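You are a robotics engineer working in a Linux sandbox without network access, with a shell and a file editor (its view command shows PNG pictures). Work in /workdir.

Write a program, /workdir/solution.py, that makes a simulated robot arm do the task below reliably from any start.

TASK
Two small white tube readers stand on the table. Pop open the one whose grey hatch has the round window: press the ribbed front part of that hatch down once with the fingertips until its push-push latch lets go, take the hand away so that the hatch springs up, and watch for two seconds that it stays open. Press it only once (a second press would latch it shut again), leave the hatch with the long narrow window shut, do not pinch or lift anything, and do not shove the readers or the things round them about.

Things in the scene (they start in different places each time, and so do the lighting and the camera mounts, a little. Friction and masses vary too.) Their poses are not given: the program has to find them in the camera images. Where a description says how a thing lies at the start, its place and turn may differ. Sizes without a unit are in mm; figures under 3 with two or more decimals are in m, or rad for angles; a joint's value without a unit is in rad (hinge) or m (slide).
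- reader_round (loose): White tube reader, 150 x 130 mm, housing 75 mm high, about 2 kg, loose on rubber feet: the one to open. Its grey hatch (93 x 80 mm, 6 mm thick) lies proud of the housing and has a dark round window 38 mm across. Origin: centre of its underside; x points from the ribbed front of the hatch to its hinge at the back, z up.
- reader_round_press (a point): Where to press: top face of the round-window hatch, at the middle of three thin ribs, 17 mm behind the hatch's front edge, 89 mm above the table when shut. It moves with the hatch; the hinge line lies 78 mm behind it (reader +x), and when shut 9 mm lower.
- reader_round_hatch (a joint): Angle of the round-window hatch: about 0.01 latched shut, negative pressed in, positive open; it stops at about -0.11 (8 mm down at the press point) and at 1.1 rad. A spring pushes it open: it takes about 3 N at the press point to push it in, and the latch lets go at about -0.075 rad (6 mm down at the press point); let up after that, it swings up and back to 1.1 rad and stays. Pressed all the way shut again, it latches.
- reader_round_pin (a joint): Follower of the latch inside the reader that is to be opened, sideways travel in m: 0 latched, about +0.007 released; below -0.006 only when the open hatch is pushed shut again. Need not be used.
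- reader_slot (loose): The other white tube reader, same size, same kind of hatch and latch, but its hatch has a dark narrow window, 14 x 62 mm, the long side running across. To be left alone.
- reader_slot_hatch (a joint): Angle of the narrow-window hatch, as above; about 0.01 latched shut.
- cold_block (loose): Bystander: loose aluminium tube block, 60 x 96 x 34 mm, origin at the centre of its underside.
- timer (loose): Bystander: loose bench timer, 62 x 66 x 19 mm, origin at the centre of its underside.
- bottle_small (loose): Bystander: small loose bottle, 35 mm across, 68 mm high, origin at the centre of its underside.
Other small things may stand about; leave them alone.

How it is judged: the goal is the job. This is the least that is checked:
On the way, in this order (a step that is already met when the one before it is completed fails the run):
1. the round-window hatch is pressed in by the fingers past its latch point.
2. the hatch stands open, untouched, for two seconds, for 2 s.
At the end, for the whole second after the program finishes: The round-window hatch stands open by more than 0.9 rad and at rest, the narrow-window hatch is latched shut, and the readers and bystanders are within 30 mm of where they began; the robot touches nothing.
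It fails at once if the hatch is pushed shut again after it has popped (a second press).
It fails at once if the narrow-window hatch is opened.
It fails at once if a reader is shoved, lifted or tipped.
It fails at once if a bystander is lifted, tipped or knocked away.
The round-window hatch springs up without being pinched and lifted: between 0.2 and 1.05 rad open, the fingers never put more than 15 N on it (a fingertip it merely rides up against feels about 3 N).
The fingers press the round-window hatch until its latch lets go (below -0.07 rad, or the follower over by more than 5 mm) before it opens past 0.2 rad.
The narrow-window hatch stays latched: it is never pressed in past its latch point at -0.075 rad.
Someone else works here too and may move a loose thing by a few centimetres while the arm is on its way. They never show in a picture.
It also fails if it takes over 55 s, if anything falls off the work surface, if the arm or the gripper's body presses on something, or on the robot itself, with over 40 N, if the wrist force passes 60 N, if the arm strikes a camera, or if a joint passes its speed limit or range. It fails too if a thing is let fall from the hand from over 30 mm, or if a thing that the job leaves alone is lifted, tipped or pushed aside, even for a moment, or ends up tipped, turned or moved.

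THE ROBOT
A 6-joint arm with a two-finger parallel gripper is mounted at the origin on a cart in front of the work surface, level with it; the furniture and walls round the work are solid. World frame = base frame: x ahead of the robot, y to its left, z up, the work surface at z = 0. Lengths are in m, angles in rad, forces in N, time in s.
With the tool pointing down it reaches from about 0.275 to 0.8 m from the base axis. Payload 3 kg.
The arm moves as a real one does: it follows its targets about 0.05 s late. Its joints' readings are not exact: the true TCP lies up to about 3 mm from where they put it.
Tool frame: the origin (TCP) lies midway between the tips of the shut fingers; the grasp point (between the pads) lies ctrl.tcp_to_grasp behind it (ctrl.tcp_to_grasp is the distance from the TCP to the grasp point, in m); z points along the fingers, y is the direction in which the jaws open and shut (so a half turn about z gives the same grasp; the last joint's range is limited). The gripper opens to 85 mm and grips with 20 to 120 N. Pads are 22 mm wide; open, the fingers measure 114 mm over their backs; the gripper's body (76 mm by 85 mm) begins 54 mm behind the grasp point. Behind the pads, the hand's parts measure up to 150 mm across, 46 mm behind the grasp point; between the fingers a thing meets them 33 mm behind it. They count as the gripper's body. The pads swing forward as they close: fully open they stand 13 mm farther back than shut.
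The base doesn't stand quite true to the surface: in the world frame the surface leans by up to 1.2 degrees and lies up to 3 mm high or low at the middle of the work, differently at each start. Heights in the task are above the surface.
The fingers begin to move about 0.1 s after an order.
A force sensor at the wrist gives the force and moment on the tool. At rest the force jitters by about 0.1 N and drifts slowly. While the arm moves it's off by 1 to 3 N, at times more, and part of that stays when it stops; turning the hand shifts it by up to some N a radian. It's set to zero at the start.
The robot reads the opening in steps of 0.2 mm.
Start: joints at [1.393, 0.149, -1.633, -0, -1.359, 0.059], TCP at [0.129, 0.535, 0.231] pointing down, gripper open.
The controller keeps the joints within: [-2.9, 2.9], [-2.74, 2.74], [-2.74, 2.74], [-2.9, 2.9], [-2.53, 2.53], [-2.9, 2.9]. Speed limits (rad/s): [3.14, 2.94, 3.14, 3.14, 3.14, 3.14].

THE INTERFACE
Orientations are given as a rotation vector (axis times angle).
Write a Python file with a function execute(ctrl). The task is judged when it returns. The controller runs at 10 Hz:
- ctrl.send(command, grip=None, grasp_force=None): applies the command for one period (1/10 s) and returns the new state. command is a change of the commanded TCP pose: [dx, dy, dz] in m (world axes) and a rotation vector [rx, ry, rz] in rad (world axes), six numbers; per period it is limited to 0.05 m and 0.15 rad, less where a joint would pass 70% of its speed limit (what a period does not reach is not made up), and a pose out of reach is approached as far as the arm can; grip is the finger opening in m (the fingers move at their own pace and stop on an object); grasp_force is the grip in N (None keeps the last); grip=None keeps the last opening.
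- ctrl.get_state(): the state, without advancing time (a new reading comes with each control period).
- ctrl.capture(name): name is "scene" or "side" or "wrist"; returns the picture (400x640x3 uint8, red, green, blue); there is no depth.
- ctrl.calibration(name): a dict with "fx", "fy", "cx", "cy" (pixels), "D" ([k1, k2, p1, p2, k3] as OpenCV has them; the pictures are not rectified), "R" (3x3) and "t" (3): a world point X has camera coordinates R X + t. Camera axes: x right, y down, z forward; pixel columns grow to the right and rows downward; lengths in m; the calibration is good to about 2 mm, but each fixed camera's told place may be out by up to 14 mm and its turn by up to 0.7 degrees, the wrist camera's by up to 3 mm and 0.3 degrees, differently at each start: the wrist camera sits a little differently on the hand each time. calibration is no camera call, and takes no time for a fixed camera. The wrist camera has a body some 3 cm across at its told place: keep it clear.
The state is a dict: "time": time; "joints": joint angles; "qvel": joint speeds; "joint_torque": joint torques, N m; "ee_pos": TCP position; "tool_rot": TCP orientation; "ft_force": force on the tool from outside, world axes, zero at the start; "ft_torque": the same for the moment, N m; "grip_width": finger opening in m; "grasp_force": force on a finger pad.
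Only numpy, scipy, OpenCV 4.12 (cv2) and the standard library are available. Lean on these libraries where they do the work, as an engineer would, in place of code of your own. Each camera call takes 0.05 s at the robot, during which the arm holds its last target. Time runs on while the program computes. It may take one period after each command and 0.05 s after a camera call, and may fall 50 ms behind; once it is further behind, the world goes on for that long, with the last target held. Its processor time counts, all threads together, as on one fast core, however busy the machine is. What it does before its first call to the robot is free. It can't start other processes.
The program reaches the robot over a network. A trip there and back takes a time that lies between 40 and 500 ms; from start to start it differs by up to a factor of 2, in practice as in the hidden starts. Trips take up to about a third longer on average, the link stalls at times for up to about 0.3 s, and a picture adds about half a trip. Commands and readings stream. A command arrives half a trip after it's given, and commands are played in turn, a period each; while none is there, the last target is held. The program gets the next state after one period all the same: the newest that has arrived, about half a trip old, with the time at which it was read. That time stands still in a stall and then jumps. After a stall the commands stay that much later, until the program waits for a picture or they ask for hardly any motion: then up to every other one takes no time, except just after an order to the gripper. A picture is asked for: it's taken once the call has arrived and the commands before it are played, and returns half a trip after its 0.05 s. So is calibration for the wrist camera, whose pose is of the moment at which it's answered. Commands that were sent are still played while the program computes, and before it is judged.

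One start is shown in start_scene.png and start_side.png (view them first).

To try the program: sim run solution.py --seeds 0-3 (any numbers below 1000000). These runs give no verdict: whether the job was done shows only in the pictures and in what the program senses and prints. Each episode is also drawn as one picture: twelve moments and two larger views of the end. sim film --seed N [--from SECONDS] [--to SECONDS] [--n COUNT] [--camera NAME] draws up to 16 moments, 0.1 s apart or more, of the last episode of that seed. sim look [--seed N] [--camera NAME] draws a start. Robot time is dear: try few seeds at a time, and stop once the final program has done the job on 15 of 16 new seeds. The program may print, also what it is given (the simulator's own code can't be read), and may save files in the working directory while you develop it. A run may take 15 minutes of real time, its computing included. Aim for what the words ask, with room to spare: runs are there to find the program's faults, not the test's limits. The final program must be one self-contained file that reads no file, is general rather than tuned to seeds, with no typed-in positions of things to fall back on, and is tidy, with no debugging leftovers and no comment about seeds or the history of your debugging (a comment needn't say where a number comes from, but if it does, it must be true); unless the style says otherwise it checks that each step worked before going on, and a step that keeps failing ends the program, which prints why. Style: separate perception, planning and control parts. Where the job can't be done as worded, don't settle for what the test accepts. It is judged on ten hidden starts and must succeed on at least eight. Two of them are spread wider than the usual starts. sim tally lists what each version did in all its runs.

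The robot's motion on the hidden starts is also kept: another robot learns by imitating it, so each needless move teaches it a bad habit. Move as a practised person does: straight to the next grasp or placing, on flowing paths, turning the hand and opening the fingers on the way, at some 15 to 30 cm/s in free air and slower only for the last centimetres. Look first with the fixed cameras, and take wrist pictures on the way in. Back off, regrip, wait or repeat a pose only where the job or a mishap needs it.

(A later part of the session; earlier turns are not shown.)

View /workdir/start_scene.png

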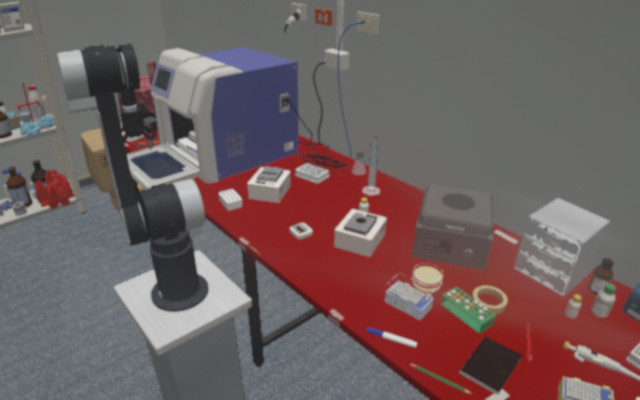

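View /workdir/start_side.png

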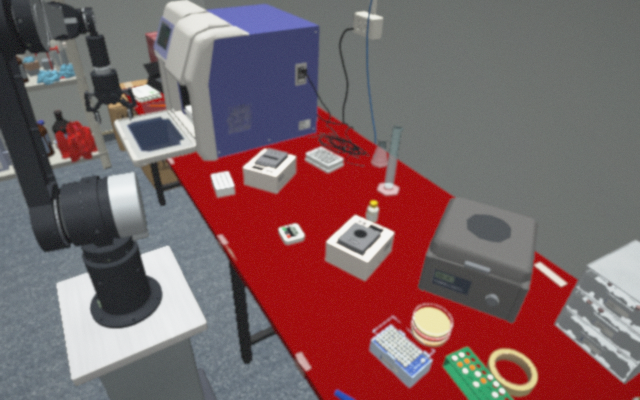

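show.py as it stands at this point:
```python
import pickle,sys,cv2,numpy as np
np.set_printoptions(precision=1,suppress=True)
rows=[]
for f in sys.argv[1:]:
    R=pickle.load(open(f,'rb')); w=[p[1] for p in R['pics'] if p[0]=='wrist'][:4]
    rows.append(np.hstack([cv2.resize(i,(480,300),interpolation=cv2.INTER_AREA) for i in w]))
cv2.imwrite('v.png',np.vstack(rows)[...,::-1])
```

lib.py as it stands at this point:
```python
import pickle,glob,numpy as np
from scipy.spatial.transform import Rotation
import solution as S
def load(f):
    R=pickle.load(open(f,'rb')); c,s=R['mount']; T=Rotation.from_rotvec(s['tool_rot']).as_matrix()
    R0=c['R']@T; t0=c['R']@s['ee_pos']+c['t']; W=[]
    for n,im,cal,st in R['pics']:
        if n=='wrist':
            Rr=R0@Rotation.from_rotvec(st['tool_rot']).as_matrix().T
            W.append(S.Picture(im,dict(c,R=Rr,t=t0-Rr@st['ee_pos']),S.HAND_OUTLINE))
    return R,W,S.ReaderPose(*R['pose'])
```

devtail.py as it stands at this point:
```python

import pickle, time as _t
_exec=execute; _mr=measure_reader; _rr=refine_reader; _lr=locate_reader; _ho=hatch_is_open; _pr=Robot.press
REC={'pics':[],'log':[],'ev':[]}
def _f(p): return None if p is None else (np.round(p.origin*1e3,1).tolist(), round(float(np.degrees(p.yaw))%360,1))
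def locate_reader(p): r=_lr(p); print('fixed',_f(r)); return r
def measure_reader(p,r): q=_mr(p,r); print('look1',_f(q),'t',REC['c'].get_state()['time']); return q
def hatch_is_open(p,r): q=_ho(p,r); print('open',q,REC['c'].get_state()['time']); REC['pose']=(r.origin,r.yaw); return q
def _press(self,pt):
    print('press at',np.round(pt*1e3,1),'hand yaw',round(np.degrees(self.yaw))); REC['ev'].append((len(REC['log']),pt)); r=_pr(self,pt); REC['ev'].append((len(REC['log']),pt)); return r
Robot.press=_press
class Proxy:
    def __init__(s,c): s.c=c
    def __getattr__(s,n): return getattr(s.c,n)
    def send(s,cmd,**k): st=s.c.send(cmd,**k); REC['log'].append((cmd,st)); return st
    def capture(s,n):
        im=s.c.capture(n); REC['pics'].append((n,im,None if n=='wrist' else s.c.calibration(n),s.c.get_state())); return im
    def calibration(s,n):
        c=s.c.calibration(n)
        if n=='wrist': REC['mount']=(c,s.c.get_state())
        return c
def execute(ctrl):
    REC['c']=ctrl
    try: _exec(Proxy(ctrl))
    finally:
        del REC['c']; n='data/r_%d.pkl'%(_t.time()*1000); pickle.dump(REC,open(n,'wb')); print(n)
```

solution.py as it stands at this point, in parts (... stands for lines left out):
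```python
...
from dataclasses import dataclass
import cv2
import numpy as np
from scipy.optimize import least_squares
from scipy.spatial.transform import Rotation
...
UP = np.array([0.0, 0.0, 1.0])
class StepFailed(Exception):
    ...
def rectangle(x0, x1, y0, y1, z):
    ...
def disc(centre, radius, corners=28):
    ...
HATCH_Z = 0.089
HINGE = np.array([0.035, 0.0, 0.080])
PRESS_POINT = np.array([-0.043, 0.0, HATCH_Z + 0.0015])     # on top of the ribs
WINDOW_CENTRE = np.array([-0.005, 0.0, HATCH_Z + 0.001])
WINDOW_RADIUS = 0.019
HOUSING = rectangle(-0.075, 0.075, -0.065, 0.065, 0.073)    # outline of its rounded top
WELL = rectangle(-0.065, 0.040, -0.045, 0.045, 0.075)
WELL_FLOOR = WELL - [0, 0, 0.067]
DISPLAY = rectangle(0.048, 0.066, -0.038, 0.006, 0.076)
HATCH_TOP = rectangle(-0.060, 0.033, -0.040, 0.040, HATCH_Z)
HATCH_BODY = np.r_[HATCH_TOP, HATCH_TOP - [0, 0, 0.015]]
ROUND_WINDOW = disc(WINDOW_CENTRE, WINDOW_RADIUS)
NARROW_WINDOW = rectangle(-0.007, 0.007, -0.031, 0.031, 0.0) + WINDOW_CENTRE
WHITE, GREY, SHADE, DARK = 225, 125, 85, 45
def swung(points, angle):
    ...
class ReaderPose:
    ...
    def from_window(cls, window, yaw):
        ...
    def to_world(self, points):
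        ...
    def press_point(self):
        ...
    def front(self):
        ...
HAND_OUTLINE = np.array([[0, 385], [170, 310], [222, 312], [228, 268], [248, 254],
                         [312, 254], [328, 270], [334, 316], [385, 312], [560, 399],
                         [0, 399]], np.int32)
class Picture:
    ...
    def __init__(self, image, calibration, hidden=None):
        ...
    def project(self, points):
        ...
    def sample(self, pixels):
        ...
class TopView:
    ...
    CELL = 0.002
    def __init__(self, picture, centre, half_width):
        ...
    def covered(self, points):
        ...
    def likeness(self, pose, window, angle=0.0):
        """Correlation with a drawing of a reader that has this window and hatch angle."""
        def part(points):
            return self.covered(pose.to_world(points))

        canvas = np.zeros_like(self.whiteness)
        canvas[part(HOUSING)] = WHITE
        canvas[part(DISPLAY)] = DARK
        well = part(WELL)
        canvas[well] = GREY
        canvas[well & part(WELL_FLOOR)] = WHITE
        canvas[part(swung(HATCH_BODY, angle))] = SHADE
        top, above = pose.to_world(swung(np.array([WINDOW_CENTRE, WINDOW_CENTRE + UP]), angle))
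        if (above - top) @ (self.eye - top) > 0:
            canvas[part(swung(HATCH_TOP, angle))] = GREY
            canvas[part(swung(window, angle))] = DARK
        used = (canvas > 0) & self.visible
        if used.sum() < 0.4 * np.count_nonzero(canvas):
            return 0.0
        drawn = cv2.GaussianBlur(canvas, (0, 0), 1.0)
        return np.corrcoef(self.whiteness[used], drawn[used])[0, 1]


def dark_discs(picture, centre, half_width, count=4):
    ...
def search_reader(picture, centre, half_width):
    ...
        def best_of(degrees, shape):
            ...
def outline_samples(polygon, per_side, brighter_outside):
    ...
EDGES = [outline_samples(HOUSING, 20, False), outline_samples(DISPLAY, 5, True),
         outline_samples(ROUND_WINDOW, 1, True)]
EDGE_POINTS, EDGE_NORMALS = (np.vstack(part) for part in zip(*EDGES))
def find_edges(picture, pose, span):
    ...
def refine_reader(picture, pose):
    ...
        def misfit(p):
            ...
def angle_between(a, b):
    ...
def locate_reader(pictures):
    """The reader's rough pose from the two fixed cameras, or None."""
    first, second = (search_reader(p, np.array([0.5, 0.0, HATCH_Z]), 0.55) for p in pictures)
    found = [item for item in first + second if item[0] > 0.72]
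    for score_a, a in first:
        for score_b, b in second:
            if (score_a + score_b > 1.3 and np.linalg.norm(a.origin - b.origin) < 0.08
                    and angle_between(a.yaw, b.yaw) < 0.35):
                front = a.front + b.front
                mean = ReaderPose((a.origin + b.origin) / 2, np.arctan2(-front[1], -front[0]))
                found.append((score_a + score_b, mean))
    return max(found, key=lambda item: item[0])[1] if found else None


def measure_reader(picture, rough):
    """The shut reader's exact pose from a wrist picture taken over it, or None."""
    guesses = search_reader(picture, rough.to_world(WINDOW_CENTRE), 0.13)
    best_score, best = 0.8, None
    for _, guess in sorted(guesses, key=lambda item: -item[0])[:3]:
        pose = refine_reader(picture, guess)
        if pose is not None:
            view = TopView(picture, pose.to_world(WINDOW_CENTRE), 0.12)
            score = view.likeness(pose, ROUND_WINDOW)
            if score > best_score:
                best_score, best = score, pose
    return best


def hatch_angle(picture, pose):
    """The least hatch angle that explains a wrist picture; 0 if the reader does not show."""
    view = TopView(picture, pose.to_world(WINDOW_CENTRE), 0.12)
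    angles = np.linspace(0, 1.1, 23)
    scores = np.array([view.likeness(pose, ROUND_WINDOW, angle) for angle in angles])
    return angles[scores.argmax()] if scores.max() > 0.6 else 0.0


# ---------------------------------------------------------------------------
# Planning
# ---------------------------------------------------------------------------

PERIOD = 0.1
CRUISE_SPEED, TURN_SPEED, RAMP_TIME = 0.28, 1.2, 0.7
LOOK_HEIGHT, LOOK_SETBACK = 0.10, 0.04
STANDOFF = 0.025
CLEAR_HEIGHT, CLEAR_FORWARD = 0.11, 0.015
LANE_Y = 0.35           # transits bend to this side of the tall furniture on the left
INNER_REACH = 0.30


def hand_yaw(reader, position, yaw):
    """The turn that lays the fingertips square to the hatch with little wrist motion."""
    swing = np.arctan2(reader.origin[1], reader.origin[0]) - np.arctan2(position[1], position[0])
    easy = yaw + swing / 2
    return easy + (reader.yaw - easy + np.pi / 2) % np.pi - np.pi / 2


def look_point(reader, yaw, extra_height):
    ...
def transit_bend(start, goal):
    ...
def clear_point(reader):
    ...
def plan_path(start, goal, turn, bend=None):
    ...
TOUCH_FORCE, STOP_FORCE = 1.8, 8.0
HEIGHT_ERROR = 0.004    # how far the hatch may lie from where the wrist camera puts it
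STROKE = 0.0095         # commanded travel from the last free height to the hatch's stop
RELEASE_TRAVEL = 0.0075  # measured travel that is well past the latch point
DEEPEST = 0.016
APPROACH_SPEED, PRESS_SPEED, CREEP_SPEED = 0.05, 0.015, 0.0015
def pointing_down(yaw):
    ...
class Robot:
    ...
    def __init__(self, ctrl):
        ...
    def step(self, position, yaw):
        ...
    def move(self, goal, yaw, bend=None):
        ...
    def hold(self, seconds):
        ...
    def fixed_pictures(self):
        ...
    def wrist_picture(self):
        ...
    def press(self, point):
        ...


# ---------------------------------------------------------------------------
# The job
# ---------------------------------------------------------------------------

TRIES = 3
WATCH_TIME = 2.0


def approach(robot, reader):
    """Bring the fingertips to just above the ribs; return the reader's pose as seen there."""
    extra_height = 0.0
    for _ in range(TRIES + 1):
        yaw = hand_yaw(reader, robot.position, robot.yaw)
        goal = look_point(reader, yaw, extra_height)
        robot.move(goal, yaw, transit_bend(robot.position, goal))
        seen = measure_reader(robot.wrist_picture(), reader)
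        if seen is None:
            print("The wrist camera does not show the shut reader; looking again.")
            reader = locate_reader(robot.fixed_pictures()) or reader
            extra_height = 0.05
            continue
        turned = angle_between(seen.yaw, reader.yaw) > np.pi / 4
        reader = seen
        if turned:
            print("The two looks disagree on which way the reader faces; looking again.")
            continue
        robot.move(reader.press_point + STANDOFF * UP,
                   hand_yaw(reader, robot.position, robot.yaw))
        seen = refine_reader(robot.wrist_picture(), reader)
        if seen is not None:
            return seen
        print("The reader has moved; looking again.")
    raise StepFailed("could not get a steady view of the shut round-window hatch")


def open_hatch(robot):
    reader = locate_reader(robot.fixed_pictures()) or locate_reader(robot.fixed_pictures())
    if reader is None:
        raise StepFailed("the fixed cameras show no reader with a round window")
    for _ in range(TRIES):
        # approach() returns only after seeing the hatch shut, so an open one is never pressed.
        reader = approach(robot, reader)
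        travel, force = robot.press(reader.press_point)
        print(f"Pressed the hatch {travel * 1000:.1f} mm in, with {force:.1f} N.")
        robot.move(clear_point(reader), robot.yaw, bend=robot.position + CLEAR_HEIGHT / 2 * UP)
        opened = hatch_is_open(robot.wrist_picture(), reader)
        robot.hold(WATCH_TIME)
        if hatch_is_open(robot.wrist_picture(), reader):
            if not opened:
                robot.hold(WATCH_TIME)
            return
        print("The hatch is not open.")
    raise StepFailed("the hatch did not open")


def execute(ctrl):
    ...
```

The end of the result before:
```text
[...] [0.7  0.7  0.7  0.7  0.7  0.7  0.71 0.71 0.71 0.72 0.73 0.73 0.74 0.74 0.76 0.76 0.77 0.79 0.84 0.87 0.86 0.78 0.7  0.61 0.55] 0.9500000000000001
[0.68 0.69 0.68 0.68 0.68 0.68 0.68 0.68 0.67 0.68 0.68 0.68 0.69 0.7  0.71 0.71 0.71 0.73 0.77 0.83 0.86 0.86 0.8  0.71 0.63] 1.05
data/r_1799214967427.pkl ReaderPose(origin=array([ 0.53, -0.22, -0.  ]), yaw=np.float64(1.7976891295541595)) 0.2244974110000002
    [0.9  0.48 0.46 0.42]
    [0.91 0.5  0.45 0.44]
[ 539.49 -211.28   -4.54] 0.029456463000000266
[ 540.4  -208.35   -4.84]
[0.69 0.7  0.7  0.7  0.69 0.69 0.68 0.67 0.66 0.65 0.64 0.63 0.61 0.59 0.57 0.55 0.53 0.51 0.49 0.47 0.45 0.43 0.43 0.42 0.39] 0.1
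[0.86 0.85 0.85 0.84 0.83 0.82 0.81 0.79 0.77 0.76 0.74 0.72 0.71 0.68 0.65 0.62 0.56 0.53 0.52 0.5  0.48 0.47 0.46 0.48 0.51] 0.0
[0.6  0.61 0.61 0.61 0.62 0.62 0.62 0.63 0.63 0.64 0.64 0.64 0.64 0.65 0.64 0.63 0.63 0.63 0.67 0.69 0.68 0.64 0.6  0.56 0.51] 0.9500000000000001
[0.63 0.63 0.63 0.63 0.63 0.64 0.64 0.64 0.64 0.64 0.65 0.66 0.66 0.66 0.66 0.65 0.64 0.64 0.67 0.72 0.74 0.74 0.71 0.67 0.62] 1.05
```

```bash
cd /workdir; python3 - <<'E'
s=open('solution.py').read()
def rep(a,b):
    global s
    assert s.count(a)==1,a
    s=s.replace(a,b)
rep("The least hatch angle that explains","The hatch angle that best explains")
rep("scores.max() > 0.6 else","scores.max() > 0.45 else")
rep("WATCH_TIME = 2.0\n","OPEN_ANGLE, WATCH_TIME = 0.92, 2.0\n")
a=s.index("        opened = hatch_is_open"); b=s.index('        print("The hatch is not open')
s=s[:a]+'''        if stays_open(robot, reader):
            return
'''+s[b:]
rep('''def open_hatch(robot):''','''def stays_open(robot, reader):
    """Watch, without moving, until the hatch has been seen open WATCH_TIME apart."""
    angles = [hatch_angle(robot.wrist_picture(), reader)]
    for _ in range(2):
        robot.hold(WATCH_TIME)
        angles.append(hatch_angle(robot.wrist_picture(), reader))
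        print(f"Hatch angle {angles[-2]:.2f} rad, then {angles[-1]:.2f} rad.")
        if angles[-1] < OPEN_ANGLE:
            return False
        if angles[-2] > OPEN_ANGLE:
            return True
    return False


def open_hatch(robot):''')
open('solution.py','w').write(s)
d=open('devtail.py').read().replace('hatch_is_open','hatch_angle').replace("print('open',q,REC['c'].get_state()['time']); ","")
d=d.replace("def _press(self,pt):","def _press(self,pt):").replace("print('look1',_f(q),","print('look1',q and np.round(q.press_point*1e3,1),_f(q),")
open('devtail.py','w').write(d)
E
cat > summ.py <<'E'
import pickle,sys,numpy as np
for f in sys.argv[1:]:
    R=pickle.load(open(f,'rb'))
    if not R['ev']: continue
    (a,pt),(b,_)=R['ev'][:2]
    L=[s for c,s in R['log'][a:b+10]]; F=np.array([s['ft_force'] for s in L])-L[0]['ft_force']; z=np.array([s['ee_pos'][2]-pt[2] for s in L])*1e3
    i=np.argmax(F[:,2]>2); 
    print(f,'touch between %.1f %.1f bottom %.1f  Fz %.1f Fxy %.1f noise %.1f press time %.1f'%(z[i-1],z[i],z.min(),F[:,2].max(),np.hypot(F[:,0],F[:,1]).max(),np.abs(F[:i-1,2]).max(),(b-a)/10))
E
mkdir -p data/old; mv data/r_* data/old; cat solution.py devtail.py > dev.py; sim run dev.py --seeds 5-10; python3 summ.py data/r_*; python3 show.py data/r_*
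```

View /workdir/v.png

```text
seed 5: ran (13.77 s, 0.18 s of it while the program computed)
  peaks (forces smoothed over 0.04 s; joint_speed as a share of its limit): {'wrist_N': 7.87, 'joint_speed': 0.26}
  printed:
    fixed ([441.6, -113.3, -1.0], 133.0)
    look1 [ 481.4 -147.1   86.5] ([452.1, -115.6, -4.0], 132.9) t 4.7583
    press at [ 480.9 -146.7   85.2] hand yaw -47
    Pressed the hatch 7.9 mm in, with 5.3 N.
    Hatch angle 1.05 rad, then 1.05 rad.
    The round-window hatch stands open.
    data/r_1799215113816.pkl
seed 6: ran (13.88 s, 0.28 s of it while the program computed)
  peaks (forces smoothed over 0.04 s; joint_speed as a share of its limit): {'wrist_N': 5.66, 'joint_speed': 0.28}
  printed:
    fixed ([587.7, 109.5, -1.0], 117.0)
    look1 [592.3  39.4  95.2] ([572.6, 77.6, 4.7], 117.2) t 4.6417
    press at [592.2  39.7  95.3] hand yaw 117
    Pressed the hatch 7.6 mm in, with 3.5 N.
    Hatch angle 1.05 rad, then 1.05 rad.
    The round-window hatch stands open.
    data/r_1799215114871.pkl
seed 7: ran (13.55 s, 0.24 s of it while the program computed)
  peaks (forces smoothed over 0.04 s; joint_speed as a share of its limit): {'wrist_N': 6.18, 'joint_speed': 0.23}
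  printed:
    fixed ([522.4, -47.3, -1.0], 47.0)
    look1 [499.3 -83.6  90.4] ([529.4, -52.9, -0.1], 45.6) t 4.75
    press at [498.5 -83.3  89.6] hand yaw 46
    Pressed the hatch 7.8 mm in, with 3.4 N.
    Hatch angle 1.05 rad, then 1.05 rad.
    The round-window hatch stands open.
    data/r_1799215114554.pkl
seed 8: ran (13.81 s, 0.24 s of it while the program computed)
  peaks (forces smoothed over 0.04 s; joint_speed as a share of its limit): {'wrist_N': 9.14, 'joint_speed': 0.18}
  printed:
    fixed ([520.0, 207.0, -1.0], 53.0)
    look1 [489.9 187.5  91.4] ([516.5, 221.3, 0.9], 51.9) t 4.5667
    press at [488.9 187.8  91.1] hand yaw 52
    Pressed the hatch 7.6 mm in, with 5.9 N.
    Hatch angle 1.05 rad, then 1.05 rad.
    The round-window hatch stands open.
    data/r_1799215115352.pkl
seed 9: ran (14.22 s, 0.23 s of it while the program computed)
  peaks (forces smoothed over 0.04 s; joint_speed as a share of its limit): {'wrist_N': 7.51, 'joint_speed': 0.2}
  printed:
    fixed ([670.0, -81.0, -1.0], 37.0)
    look1 [ 642.3 -123.5   90.6] ([676.9, -97.9, 0.1], 36.5) t 5.2333
    press at [ 641.9 -123.4   90.6] hand yaw 37
    Pressed the hatch 7.9 mm in, with 5.2 N.
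    Hatch angle 1.10 rad, then 1.10 rad.
    The round-window hatch stands open.
    data/r_1799215133686.pkl
seed 10: ran (13.26 s, 0.29 s of it while the program computed)
  peaks (forces smoothed over 0.04 s; joint_speed as a share of its limit): {'wrist_N': 7.87, 'joint_speed': 0.19}
  printed:
    fixed ([569.7, 134.7, -1.0], 20.0)
    look1 [513.6  92.   91.6] ([554.0, 106.5, 1.1], 19.8) t 4.3167
    press at [513.1  91.7  91.7] hand yaw 20
    Pressed the hatch 7.6 mm in, with 5.9 N.
    Hatch angle 1.05 rad, then 1.10 rad.
    The round-window hatch stands open.
    data/r_1799215133213.pkl
seed 5 drawn, picture: /workdir/pics/film_15_5.png
seed 6 drawn, picture: /workdir/pics/film_15_6.png
seed 7 drawn, picture: /workdir/pics/film_15_7.png
seed 8 drawn, picture: /workdir/pics/film_15_8.png
seed 9 drawn, picture: /workdir/pics/film_15_9.png
seed 10 drawn, picture: /workdir/pics/film_15_10.png
6 run
data/r_1799215113816.pkl touch between 1.0 0.1 bottom -8.0  Fz 6.3 Fxy 5.1 noise 0.5 press time 2.0
data/r_1799215114554.pkl touch between -0.0 -1.5 bottom -9.3  Fz 4.0 Fxy 5.3 noise 0.8 press time 2.1
data/r_1799215114871.pkl touch between -1.2 -2.7 bottom -10.3  Fz 3.9 Fxy 4.7 noise 0.6 press time 2.2
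data/r_1799215115352.pkl touch between -0.0 -1.5 bottom -9.2  Fz 6.4 Fxy 6.8 noise 0.6 press time 2.2
data/r_1799215133213.pkl touch between 1.9 0.3 bottom -7.3  Fz 6.2 Fxy 5.0 noise 0.5 press time 2.0
data/r_1799215133686.pkl touch between 0.5 -0.8 bottom -8.7  Fz 5.5 Fxy 5.5 noise 0.5 press time 2.1
```

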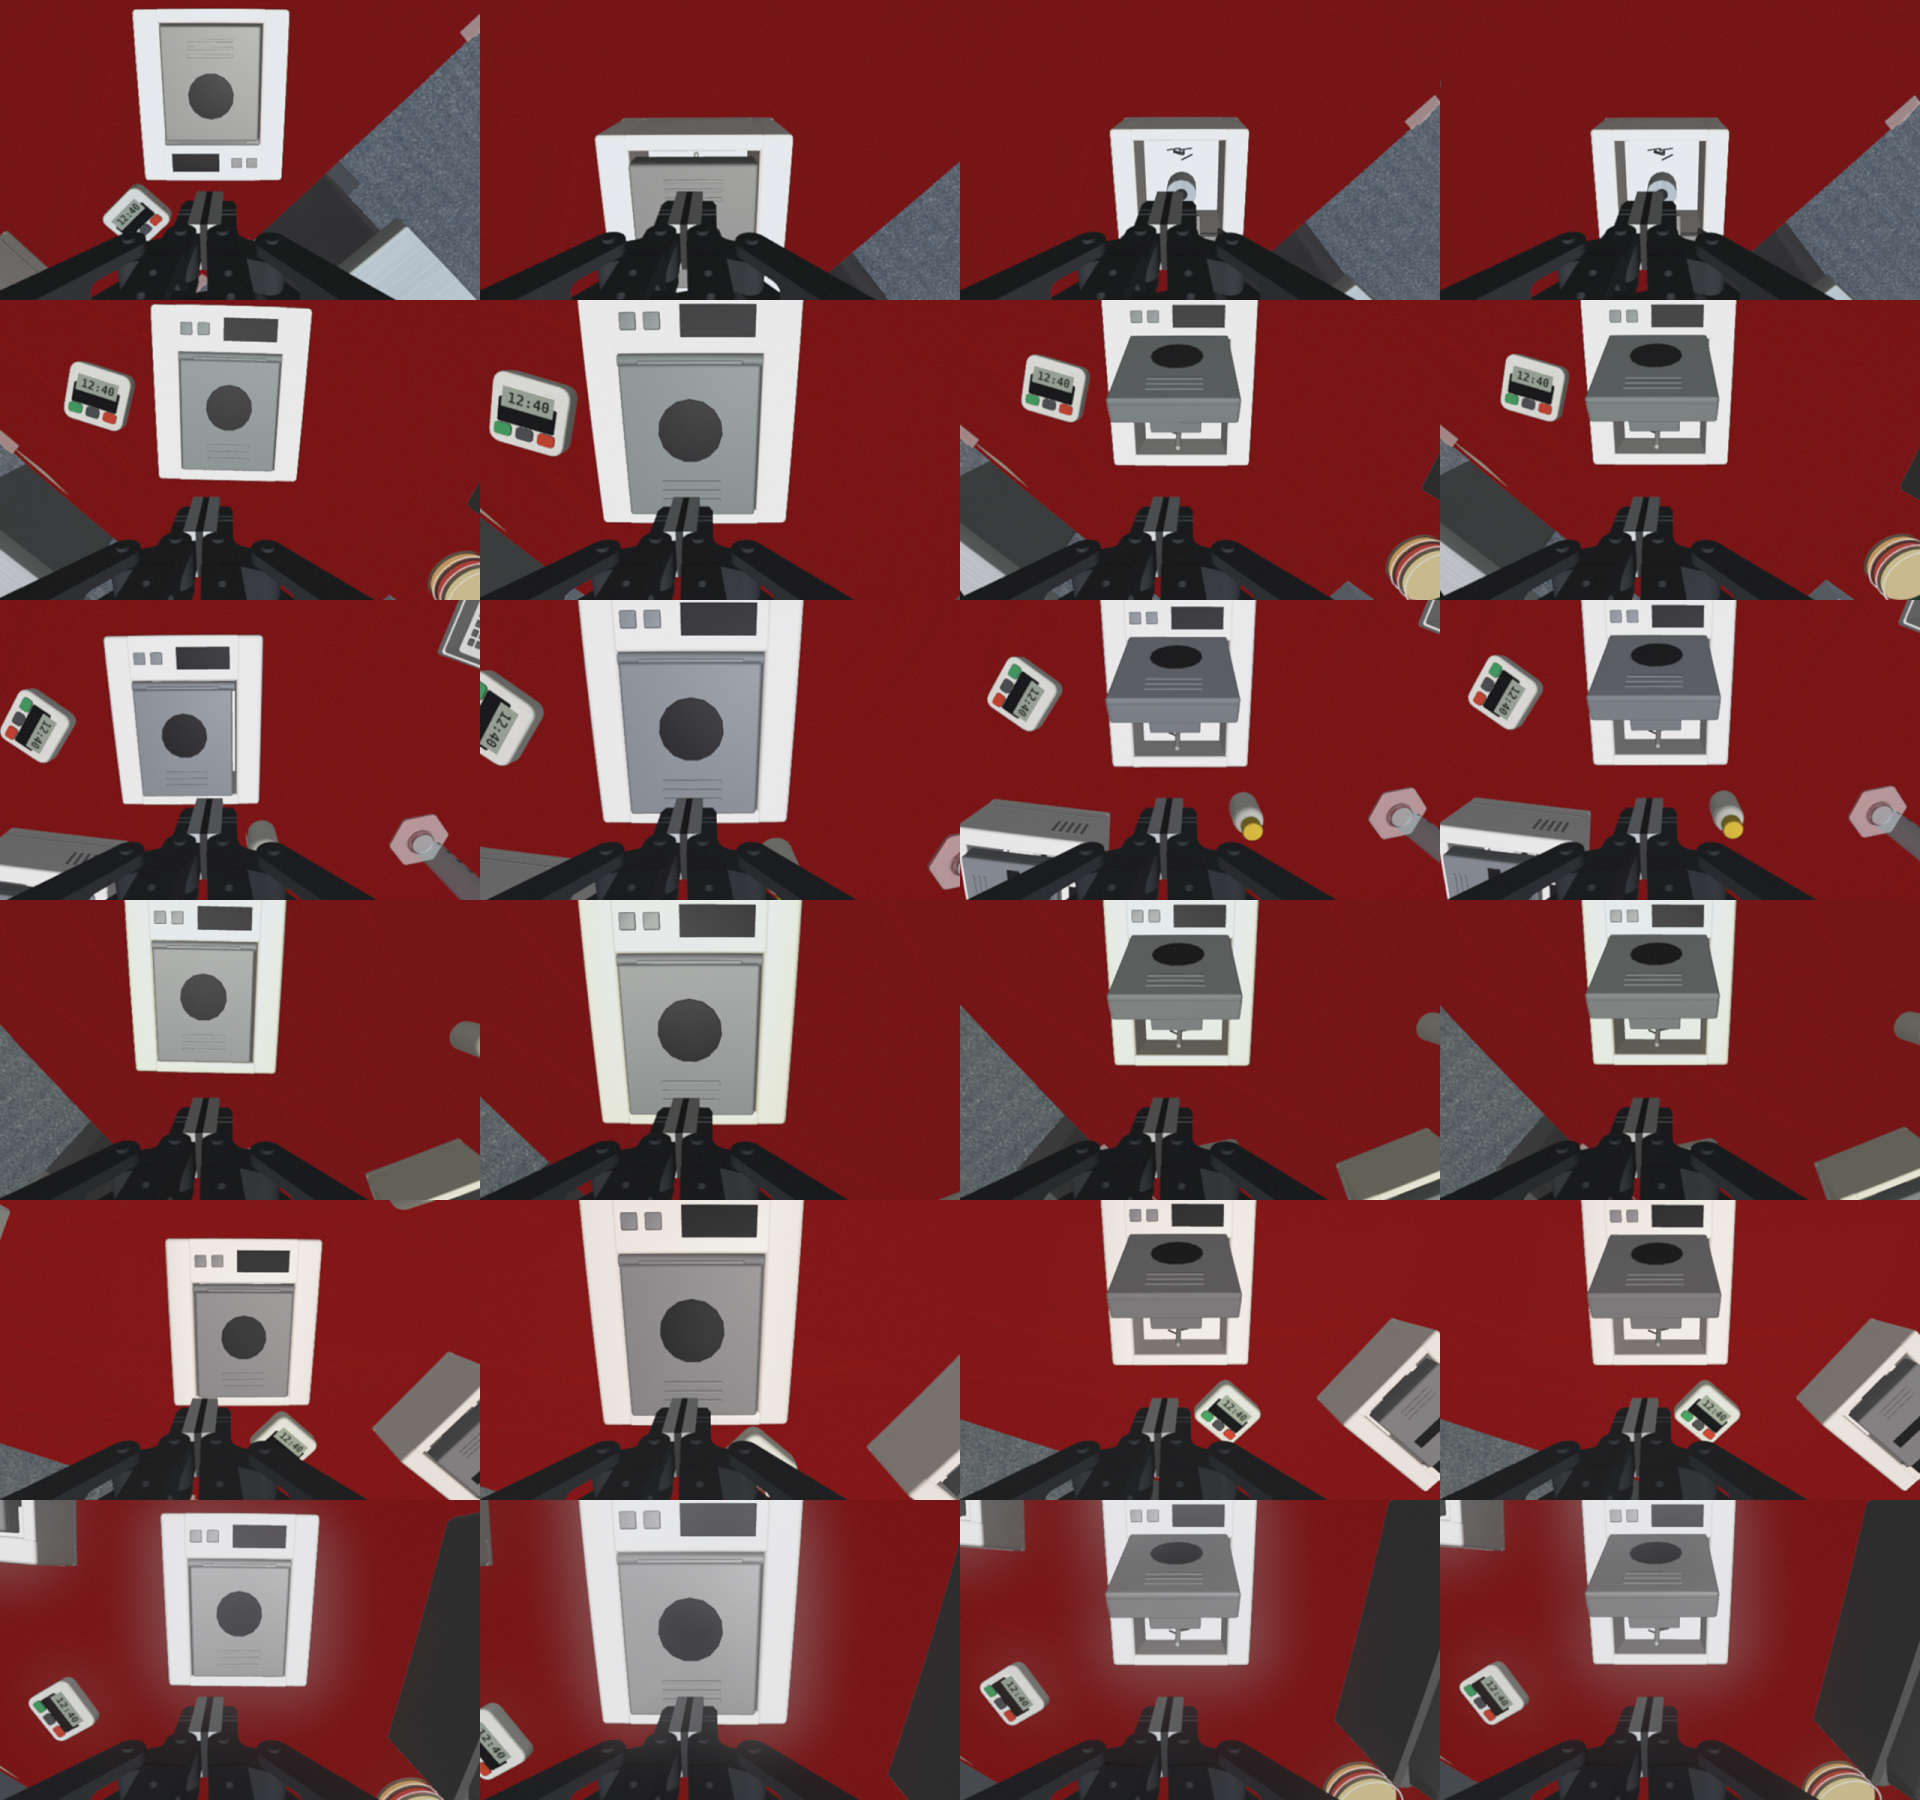

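```bash
cd /workdir; cat > t4.py <<'E'
from lib import *
import cv2
np.set_printoptions(precision=2,suppress=True,linewidth=200)
rng=np.random.default_rng(0)
for f in sorted(glob.glob('data/r_*.pkl')+glob.glob('data/old/r_*.pkl')):
    R,W,p=load(f)
    P=[S.Picture(x[1],x[2]) for x in R['pics'][:2]]
    fx=[np.sort([s for s,_ in S.search_reader(q,np.array([.5,0,.089]),.55)]+[0])[::-1][:2] for q in P]
    p=S.measure_reader(W[0],p); v=S.TopView(W[0],p.to_world(S.WINDOW_CENTRE),.12)
    p2=S.refine_reader(W[1],p); t,n,se,fo=S.find_edges(W[1],p2,4); e=((W[1].project(p2.to_world(S.EDGE_POINTS))-t)*n).sum(1)
    bad=0;rej=0
    for k in range(60):
        a=rng.uniform(0,6.28); q=S.refine_reader(W[1],S.ReaderPose(p.origin+rng.uniform(.008,.045)*np.array([np.cos(a),np.sin(a),0]),p.yaw+rng.normal()*.03))
        rej+=q is None; bad+= q is not None and np.linalg.norm(q.press_point-p2.press_point)>.003
    v3=S.TopView(W[3],p2.to_world(S.WINDOW_CENTRE),.12)
    print(fx,'look1 %.2f'%v.likeness(p,S.ROUND_WINDOW),'look2 seen',se.sum(),'in',(fo&(abs(e)<2)).sum(),'rej',rej,'bad',bad,'open %.2f shut %.2f'%(v3.likeness(p2,S.ROUND_WINDOW,1.08),v3.likeness(p2,S.ROUND_WINDOW,0)))
R=pickle.load(open('data/r_1799215114871.pkl','rb'))
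cv2.imwrite('v.png',cv2.resize(np.hstack([R['pics'][0][1][80:330,280:560],R['pics'][1][1][80:330,280:560]]),None,fx=3,fy=3,interpolation=cv2.INTER_CUBIC)[...,::-1])
E
python3 t4.py
```

View /workdir/v.png

View /workdir/pics/film_15_9.png

```text
[array([0.9 , 0.49]), array([0.91, 0.53])] look1 0.92 look2 seen 39 in 39 rej 53 bad 7 open 0.76 shut 0.42
[array([0.91, 0.53]), array([0.86, 0.56])] look1 0.90 look2 seen 91 in 89 rej 54 bad 0 open 0.83 shut 0.65
[array([0.93, 0.64]), array([0.92, 0.63])] look1 0.91 look2 seen 92 in 89 rej 56 bad 0 open 0.83 shut 0.68
[array([0.9 , 0.48]), array([0.91, 0.5 ])] look1 0.84 look2 seen 89 in 82 rej 53 bad 0 open 0.72 shut 0.63
[array([0.9 , 0.46]), array([0.91, 0.56])] look1 0.83 look2 seen 40 in 40 rej 54 bad 3 open 0.72 shut 0.44
[array([0.92, 0.6 ]), array([0.91, 0.7 ])] look1 0.87 look2 seen 91 in 91 rej 54 bad 0 open 0.83 shut 0.69
[array([0.92, 0.57]), array([0.92, 0.57])] look1 0.88 look2 seen 91 in 91 rej 56 bad 0 open 0.84 shut 0.68
[array([0.89, 0.53]), array([0.86, 0.63])] look1 0.89 look2 seen 92 in 92 rej 53 bad 0 open 0.83 shut 0.65
[array([0.94, 0.65]), array([0.91, 0.72])] look1 0.89 look2 seen 91 in 91 rej 56 bad 0 open 0.85 shut 0.66
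[array([0.89, 0.49]), array([0.92, 0.68])] look1 0.85 look2 seen 91 in 91 rej 54 bad 0 open 0.84 shut 0.66
```

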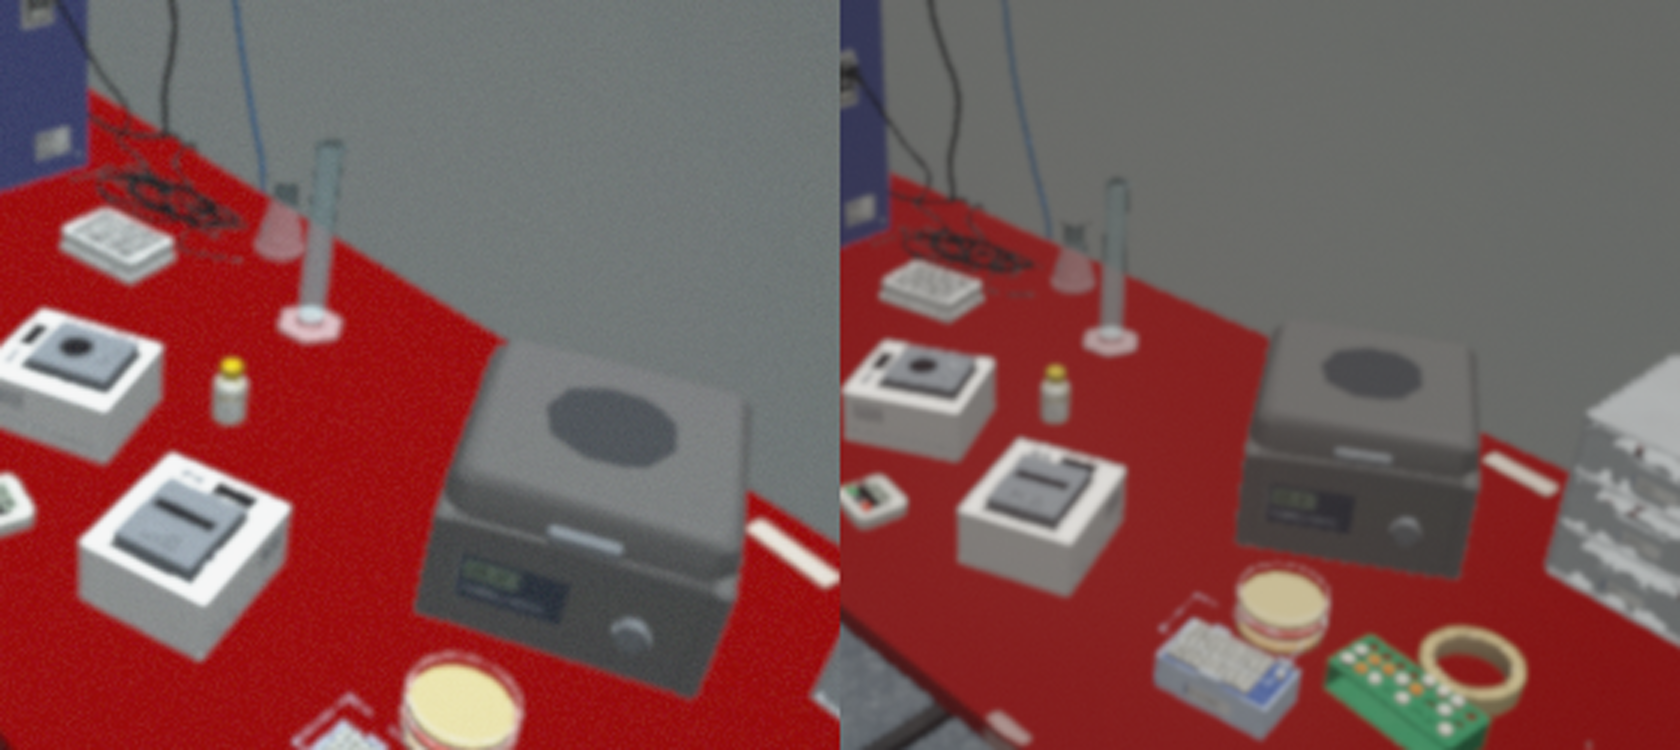

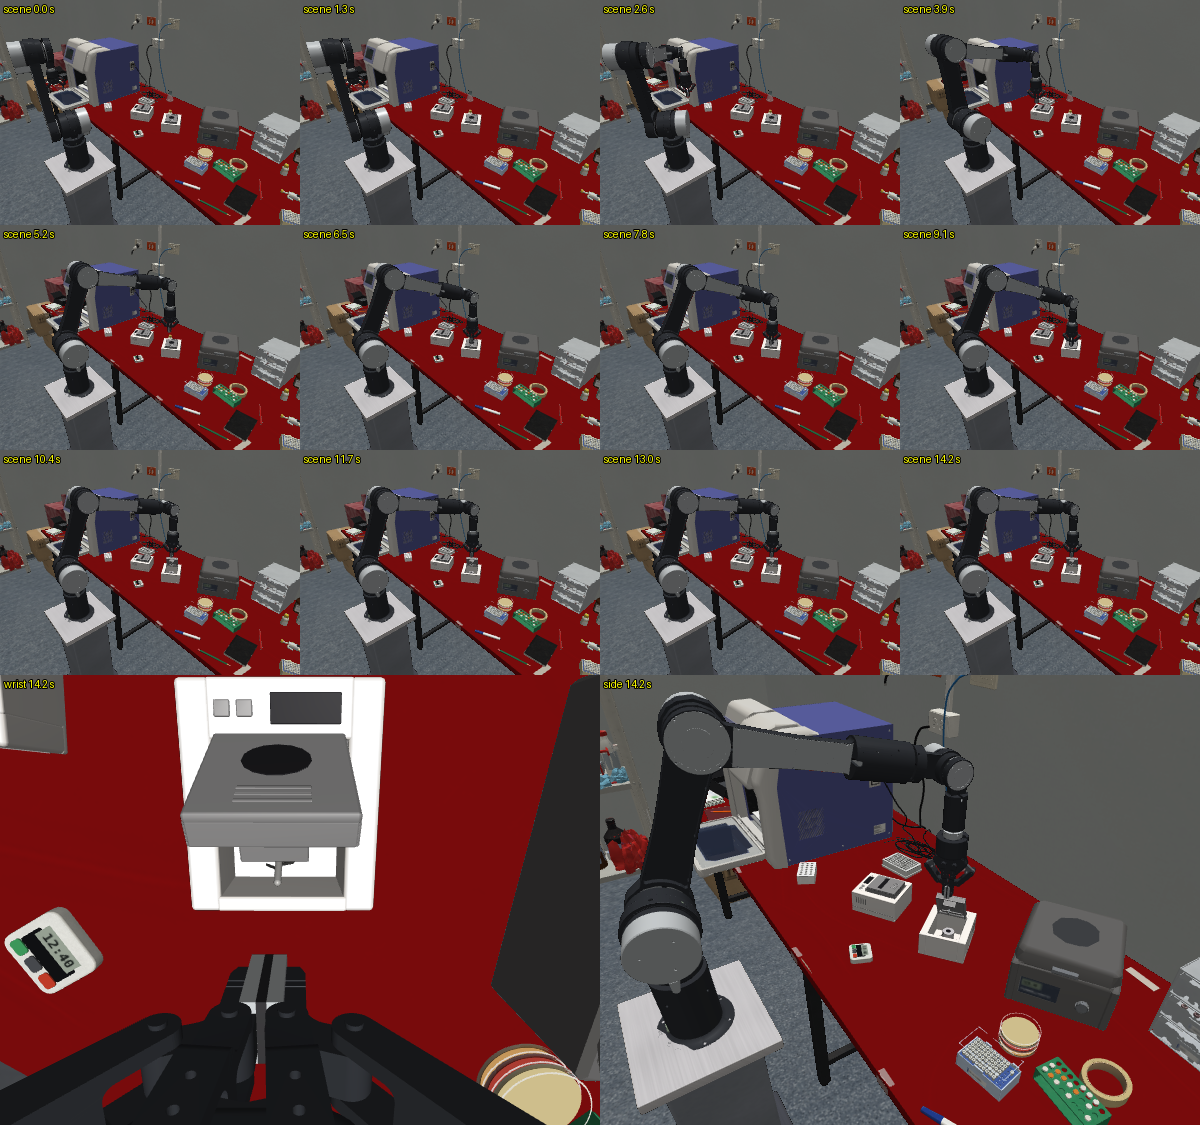

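```bash
cd /workdir; python3 - <<'E'
s=open('solution.py').read()
def rep(a,b):
    global s
    assert s.count(a)==1,a
    s=s.replace(a,b)
rep("used.sum() < 0.4 *","used.sum() < 0.15 *")
rep("LOOK_SETBACK = 0.10, 0.04","LOOK_SETBACK = 0.10, 0.035")
rep("np.array([0.5, 0.0, HATCH_Z]), 0.55) for p in pictures)","np.array([0.5, 0.0, HATCH_Z]), 0.55) for p in pictures)")
a=s.index("def measure_reader"); b=s.index("def hatch_angle")
s=s[:a]+'''def measure_reader(picture, guesses):
    """The shut reader's exact pose in a wrist picture, from some guesses at it, or None."""
    best_score, best = 0.7, None
    for guess in guesses:
        pose = refine_reader(picture, guess)
        if pose is not None:
            view = TopView(picture, pose.to_world(WINDOW_CENTRE), 0.12)
            score = view.likeness(pose, ROUND_WINDOW)
            if score > best_score:
                best_score, best = score, pose
    return best


def find_reader_below(picture, rough):
    """Search a wrist picture round a rough pose; the shut reader's exact pose, or None."""
    found = search_reader(picture, rough.to_world(WINDOW_CENTRE), 0.13)
    found.sort(key=lambda item: -item[0])
    return measure_reader(picture, [pose for _, pose in found[:3]])


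'''+s[b:]
rep("seen = measure_reader(robot.wrist_picture(), reader)","seen = find_reader_below(robot.wrist_picture(), reader)")
rep("seen = refine_reader(robot.wrist_picture(), reader)","seen = measure_reader(robot.wrist_picture(), [reader])")
open('solution.py','w').write(s)
d=open('devtail.py').read().replace('measure_reader','find_reader_below'); open('devtail.py','w').write(d)
t=open('t4.py').read().replace("S.measure_reader(W[0]","S.find_reader_below(W[0]").replace("q=S.refine_reader(W[1],S.ReaderPose(p.origin+rng.uniform(.008,.045)*np.array([np.cos(a),np.sin(a),0]),p.yaw+rng.normal()*.03))","q=S.measure_reader(W[1],[S.ReaderPose(p.origin+rng.uniform(.008,.045)*np.array([np.cos(a),np.sin(a),0]),p.yaw+rng.normal()*.03)])").replace("'look2 seen'","'look2 %.2f seen'%S.TopView(W[1],p2.to_world(S.WINDOW_CENTRE),.12).likeness(p2,S.ROUND_WINDOW)")
open('t4.py','w').write(t)
E
python3 t4.py
```

```text
[array([0.9 , 0.49]), array([0.91, 0.53])] look1 0.92 look2 0.93 seen 39 in 39 rej 60 bad 0 open 0.76 shut 0.42
[array([0.91, 0.53]), array([0.86, 0.56])] look1 0.90 look2 0.89 seen 91 in 89 rej 54 bad 0 open 0.83 shut 0.65
[array([0.93, 0.64]), array([0.92, 0.63])] look1 0.91 look2 0.91 seen 92 in 89 rej 56 bad 0 open 0.83 shut 0.68
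[array([0.9 , 0.48]), array([0.91, 0.5 ])] look1 0.84 look2 0.86 seen 89 in 82 rej 53 bad 0 open 0.72 shut 0.63
[array([0.9 , 0.46]), array([0.91, 0.56])] look1 0.83 look2 0.82 seen 40 in 40 rej 57 bad 0 open 0.72 shut 0.44
[array([0.92, 0.6 ]), array([0.91, 0.7 ])] look1 0.87 look2 0.88 seen 91 in 91 rej 54 bad 0 open 0.83 shut 0.69
[array([0.92, 0.57]), array([0.92, 0.57])] look1 0.88 look2 0.89 seen 91 in 91 rej 56 bad 0 open 0.84 shut 0.68
[array([0.89, 0.53]), array([0.86, 0.63])] look1 0.89 look2 0.87 seen 92 in 92 rej 53 bad 0 open 0.83 shut 0.65
[array([0.94, 0.65]), array([0.91, 0.72])] look1 0.89 look2 0.89 seen 91 in 91 rej 56 bad 0 open 0.85 shut 0.66
[array([0.89, 0.49]), array([0.92, 0.68])] look1 0.85 look2 0.89 seen 91 in 91 rej 54 bad 0 open 0.84 shut 0.66
```

```bash
cd /workdir; python3 - <<'E'
s=open('solution.py').read()
a='''    swing = np.arctan2(reader.origin[1], reader.origin[0]) - np.arctan2(position[1], position[0])
    easy = yaw + swing / 2
'''
b='''    bearing = np.arctan2(reader.origin[1], reader.origin[0])
    swing = bearing - np.arctan2(position[1], position[0])
    easy = np.clip(yaw + swing / 2, bearing - WRIST_SLACK, bearing + WRIST_SLACK)
'''
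assert a in s
s=s.replace(a,b).replace("INNER_REACH = 0.30\n","INNER_REACH = 0.30\nWRIST_SLACK = 1.1       # this and a quarter turn more are within the last joint's range\n")
open('solution.py','w').write(s)
E
mv data/r_* data/old; cat solution.py devtail.py > fault.py; cat >> fault.py <<'E'
N={'l':0,'f':0,'p':0}
_l2=locate_reader; _f2=find_reader_below; _p2=Robot.press
def locate_reader(p):
    r=_l2(p); N['l']+=1
    return ReaderPose(r.origin+[.03,.02,0],r.yaw+np.pi/2) if N['l']==1 else r
def find_reader_below(p,r):
    q=_f2(p,r); N['f']+=1
    return ReaderPose(q.origin+[.02,-.02,0],q.yaw) if N['f']==2 else q
def _p3(self,pt):
    global RELEASE_TRAVEL,STROKE
    N['p']+=1
    RELEASE_TRAVEL,STROKE=(0.0005,0.004) if N['p']==1 else (.0075,.0095)
    return _p2(self,pt)
Robot.press=_p3
E
sim run fault.py --seeds 11
```

```text
seed 11: ran (29.27 s, 0.19 s of it while the program computed)
  peaks (forces smoothed over 0.04 s; joint_speed as a share of its limit): {'wrist_N': 9.75, 'joint_speed': 0.38}
  printed:
    fixed ([595.8, 100.8, -1.0], 320.0)
    look1 [578.9 127.5  87. ] ([610.9, 98.9, -3.5], 318.2) t 4.95
    The two looks disagree on which way the reader faces; looking again.
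    look1 [583.3 129.7  86.7] ([615.4, 101.1, -3.8], 318.3) t 7.3833
    The reader has moved; looking again.
    look1 [583.3 129.5  86.2] ([615.4, 100.8, -4.3], 318.2) t 10.5667
    press at [583.  129.9  86.1] hand yaw 138
    Pressed the hatch 0.6 mm in, with 4.0 N.
    Hatch angle 0.00 rad, then 0.05 rad.
    The hatch is not open.
    look1 [583.4 129.9  86.5] ([615.5, 101.2, -4.0], 318.2) t 19.9417
    press at [583.  129.7  86.1] hand yaw 138
    Pressed the hatch 7.4 mm in, with 8.0 N.
    Hatch angle 1.10 rad, then 1.10 rad.
    The round-window hatch stands open.
    data/r_1799215265163.pkl
seed 11 drawn, picture: /workdir/pics/film_16_11.png
1 run
```

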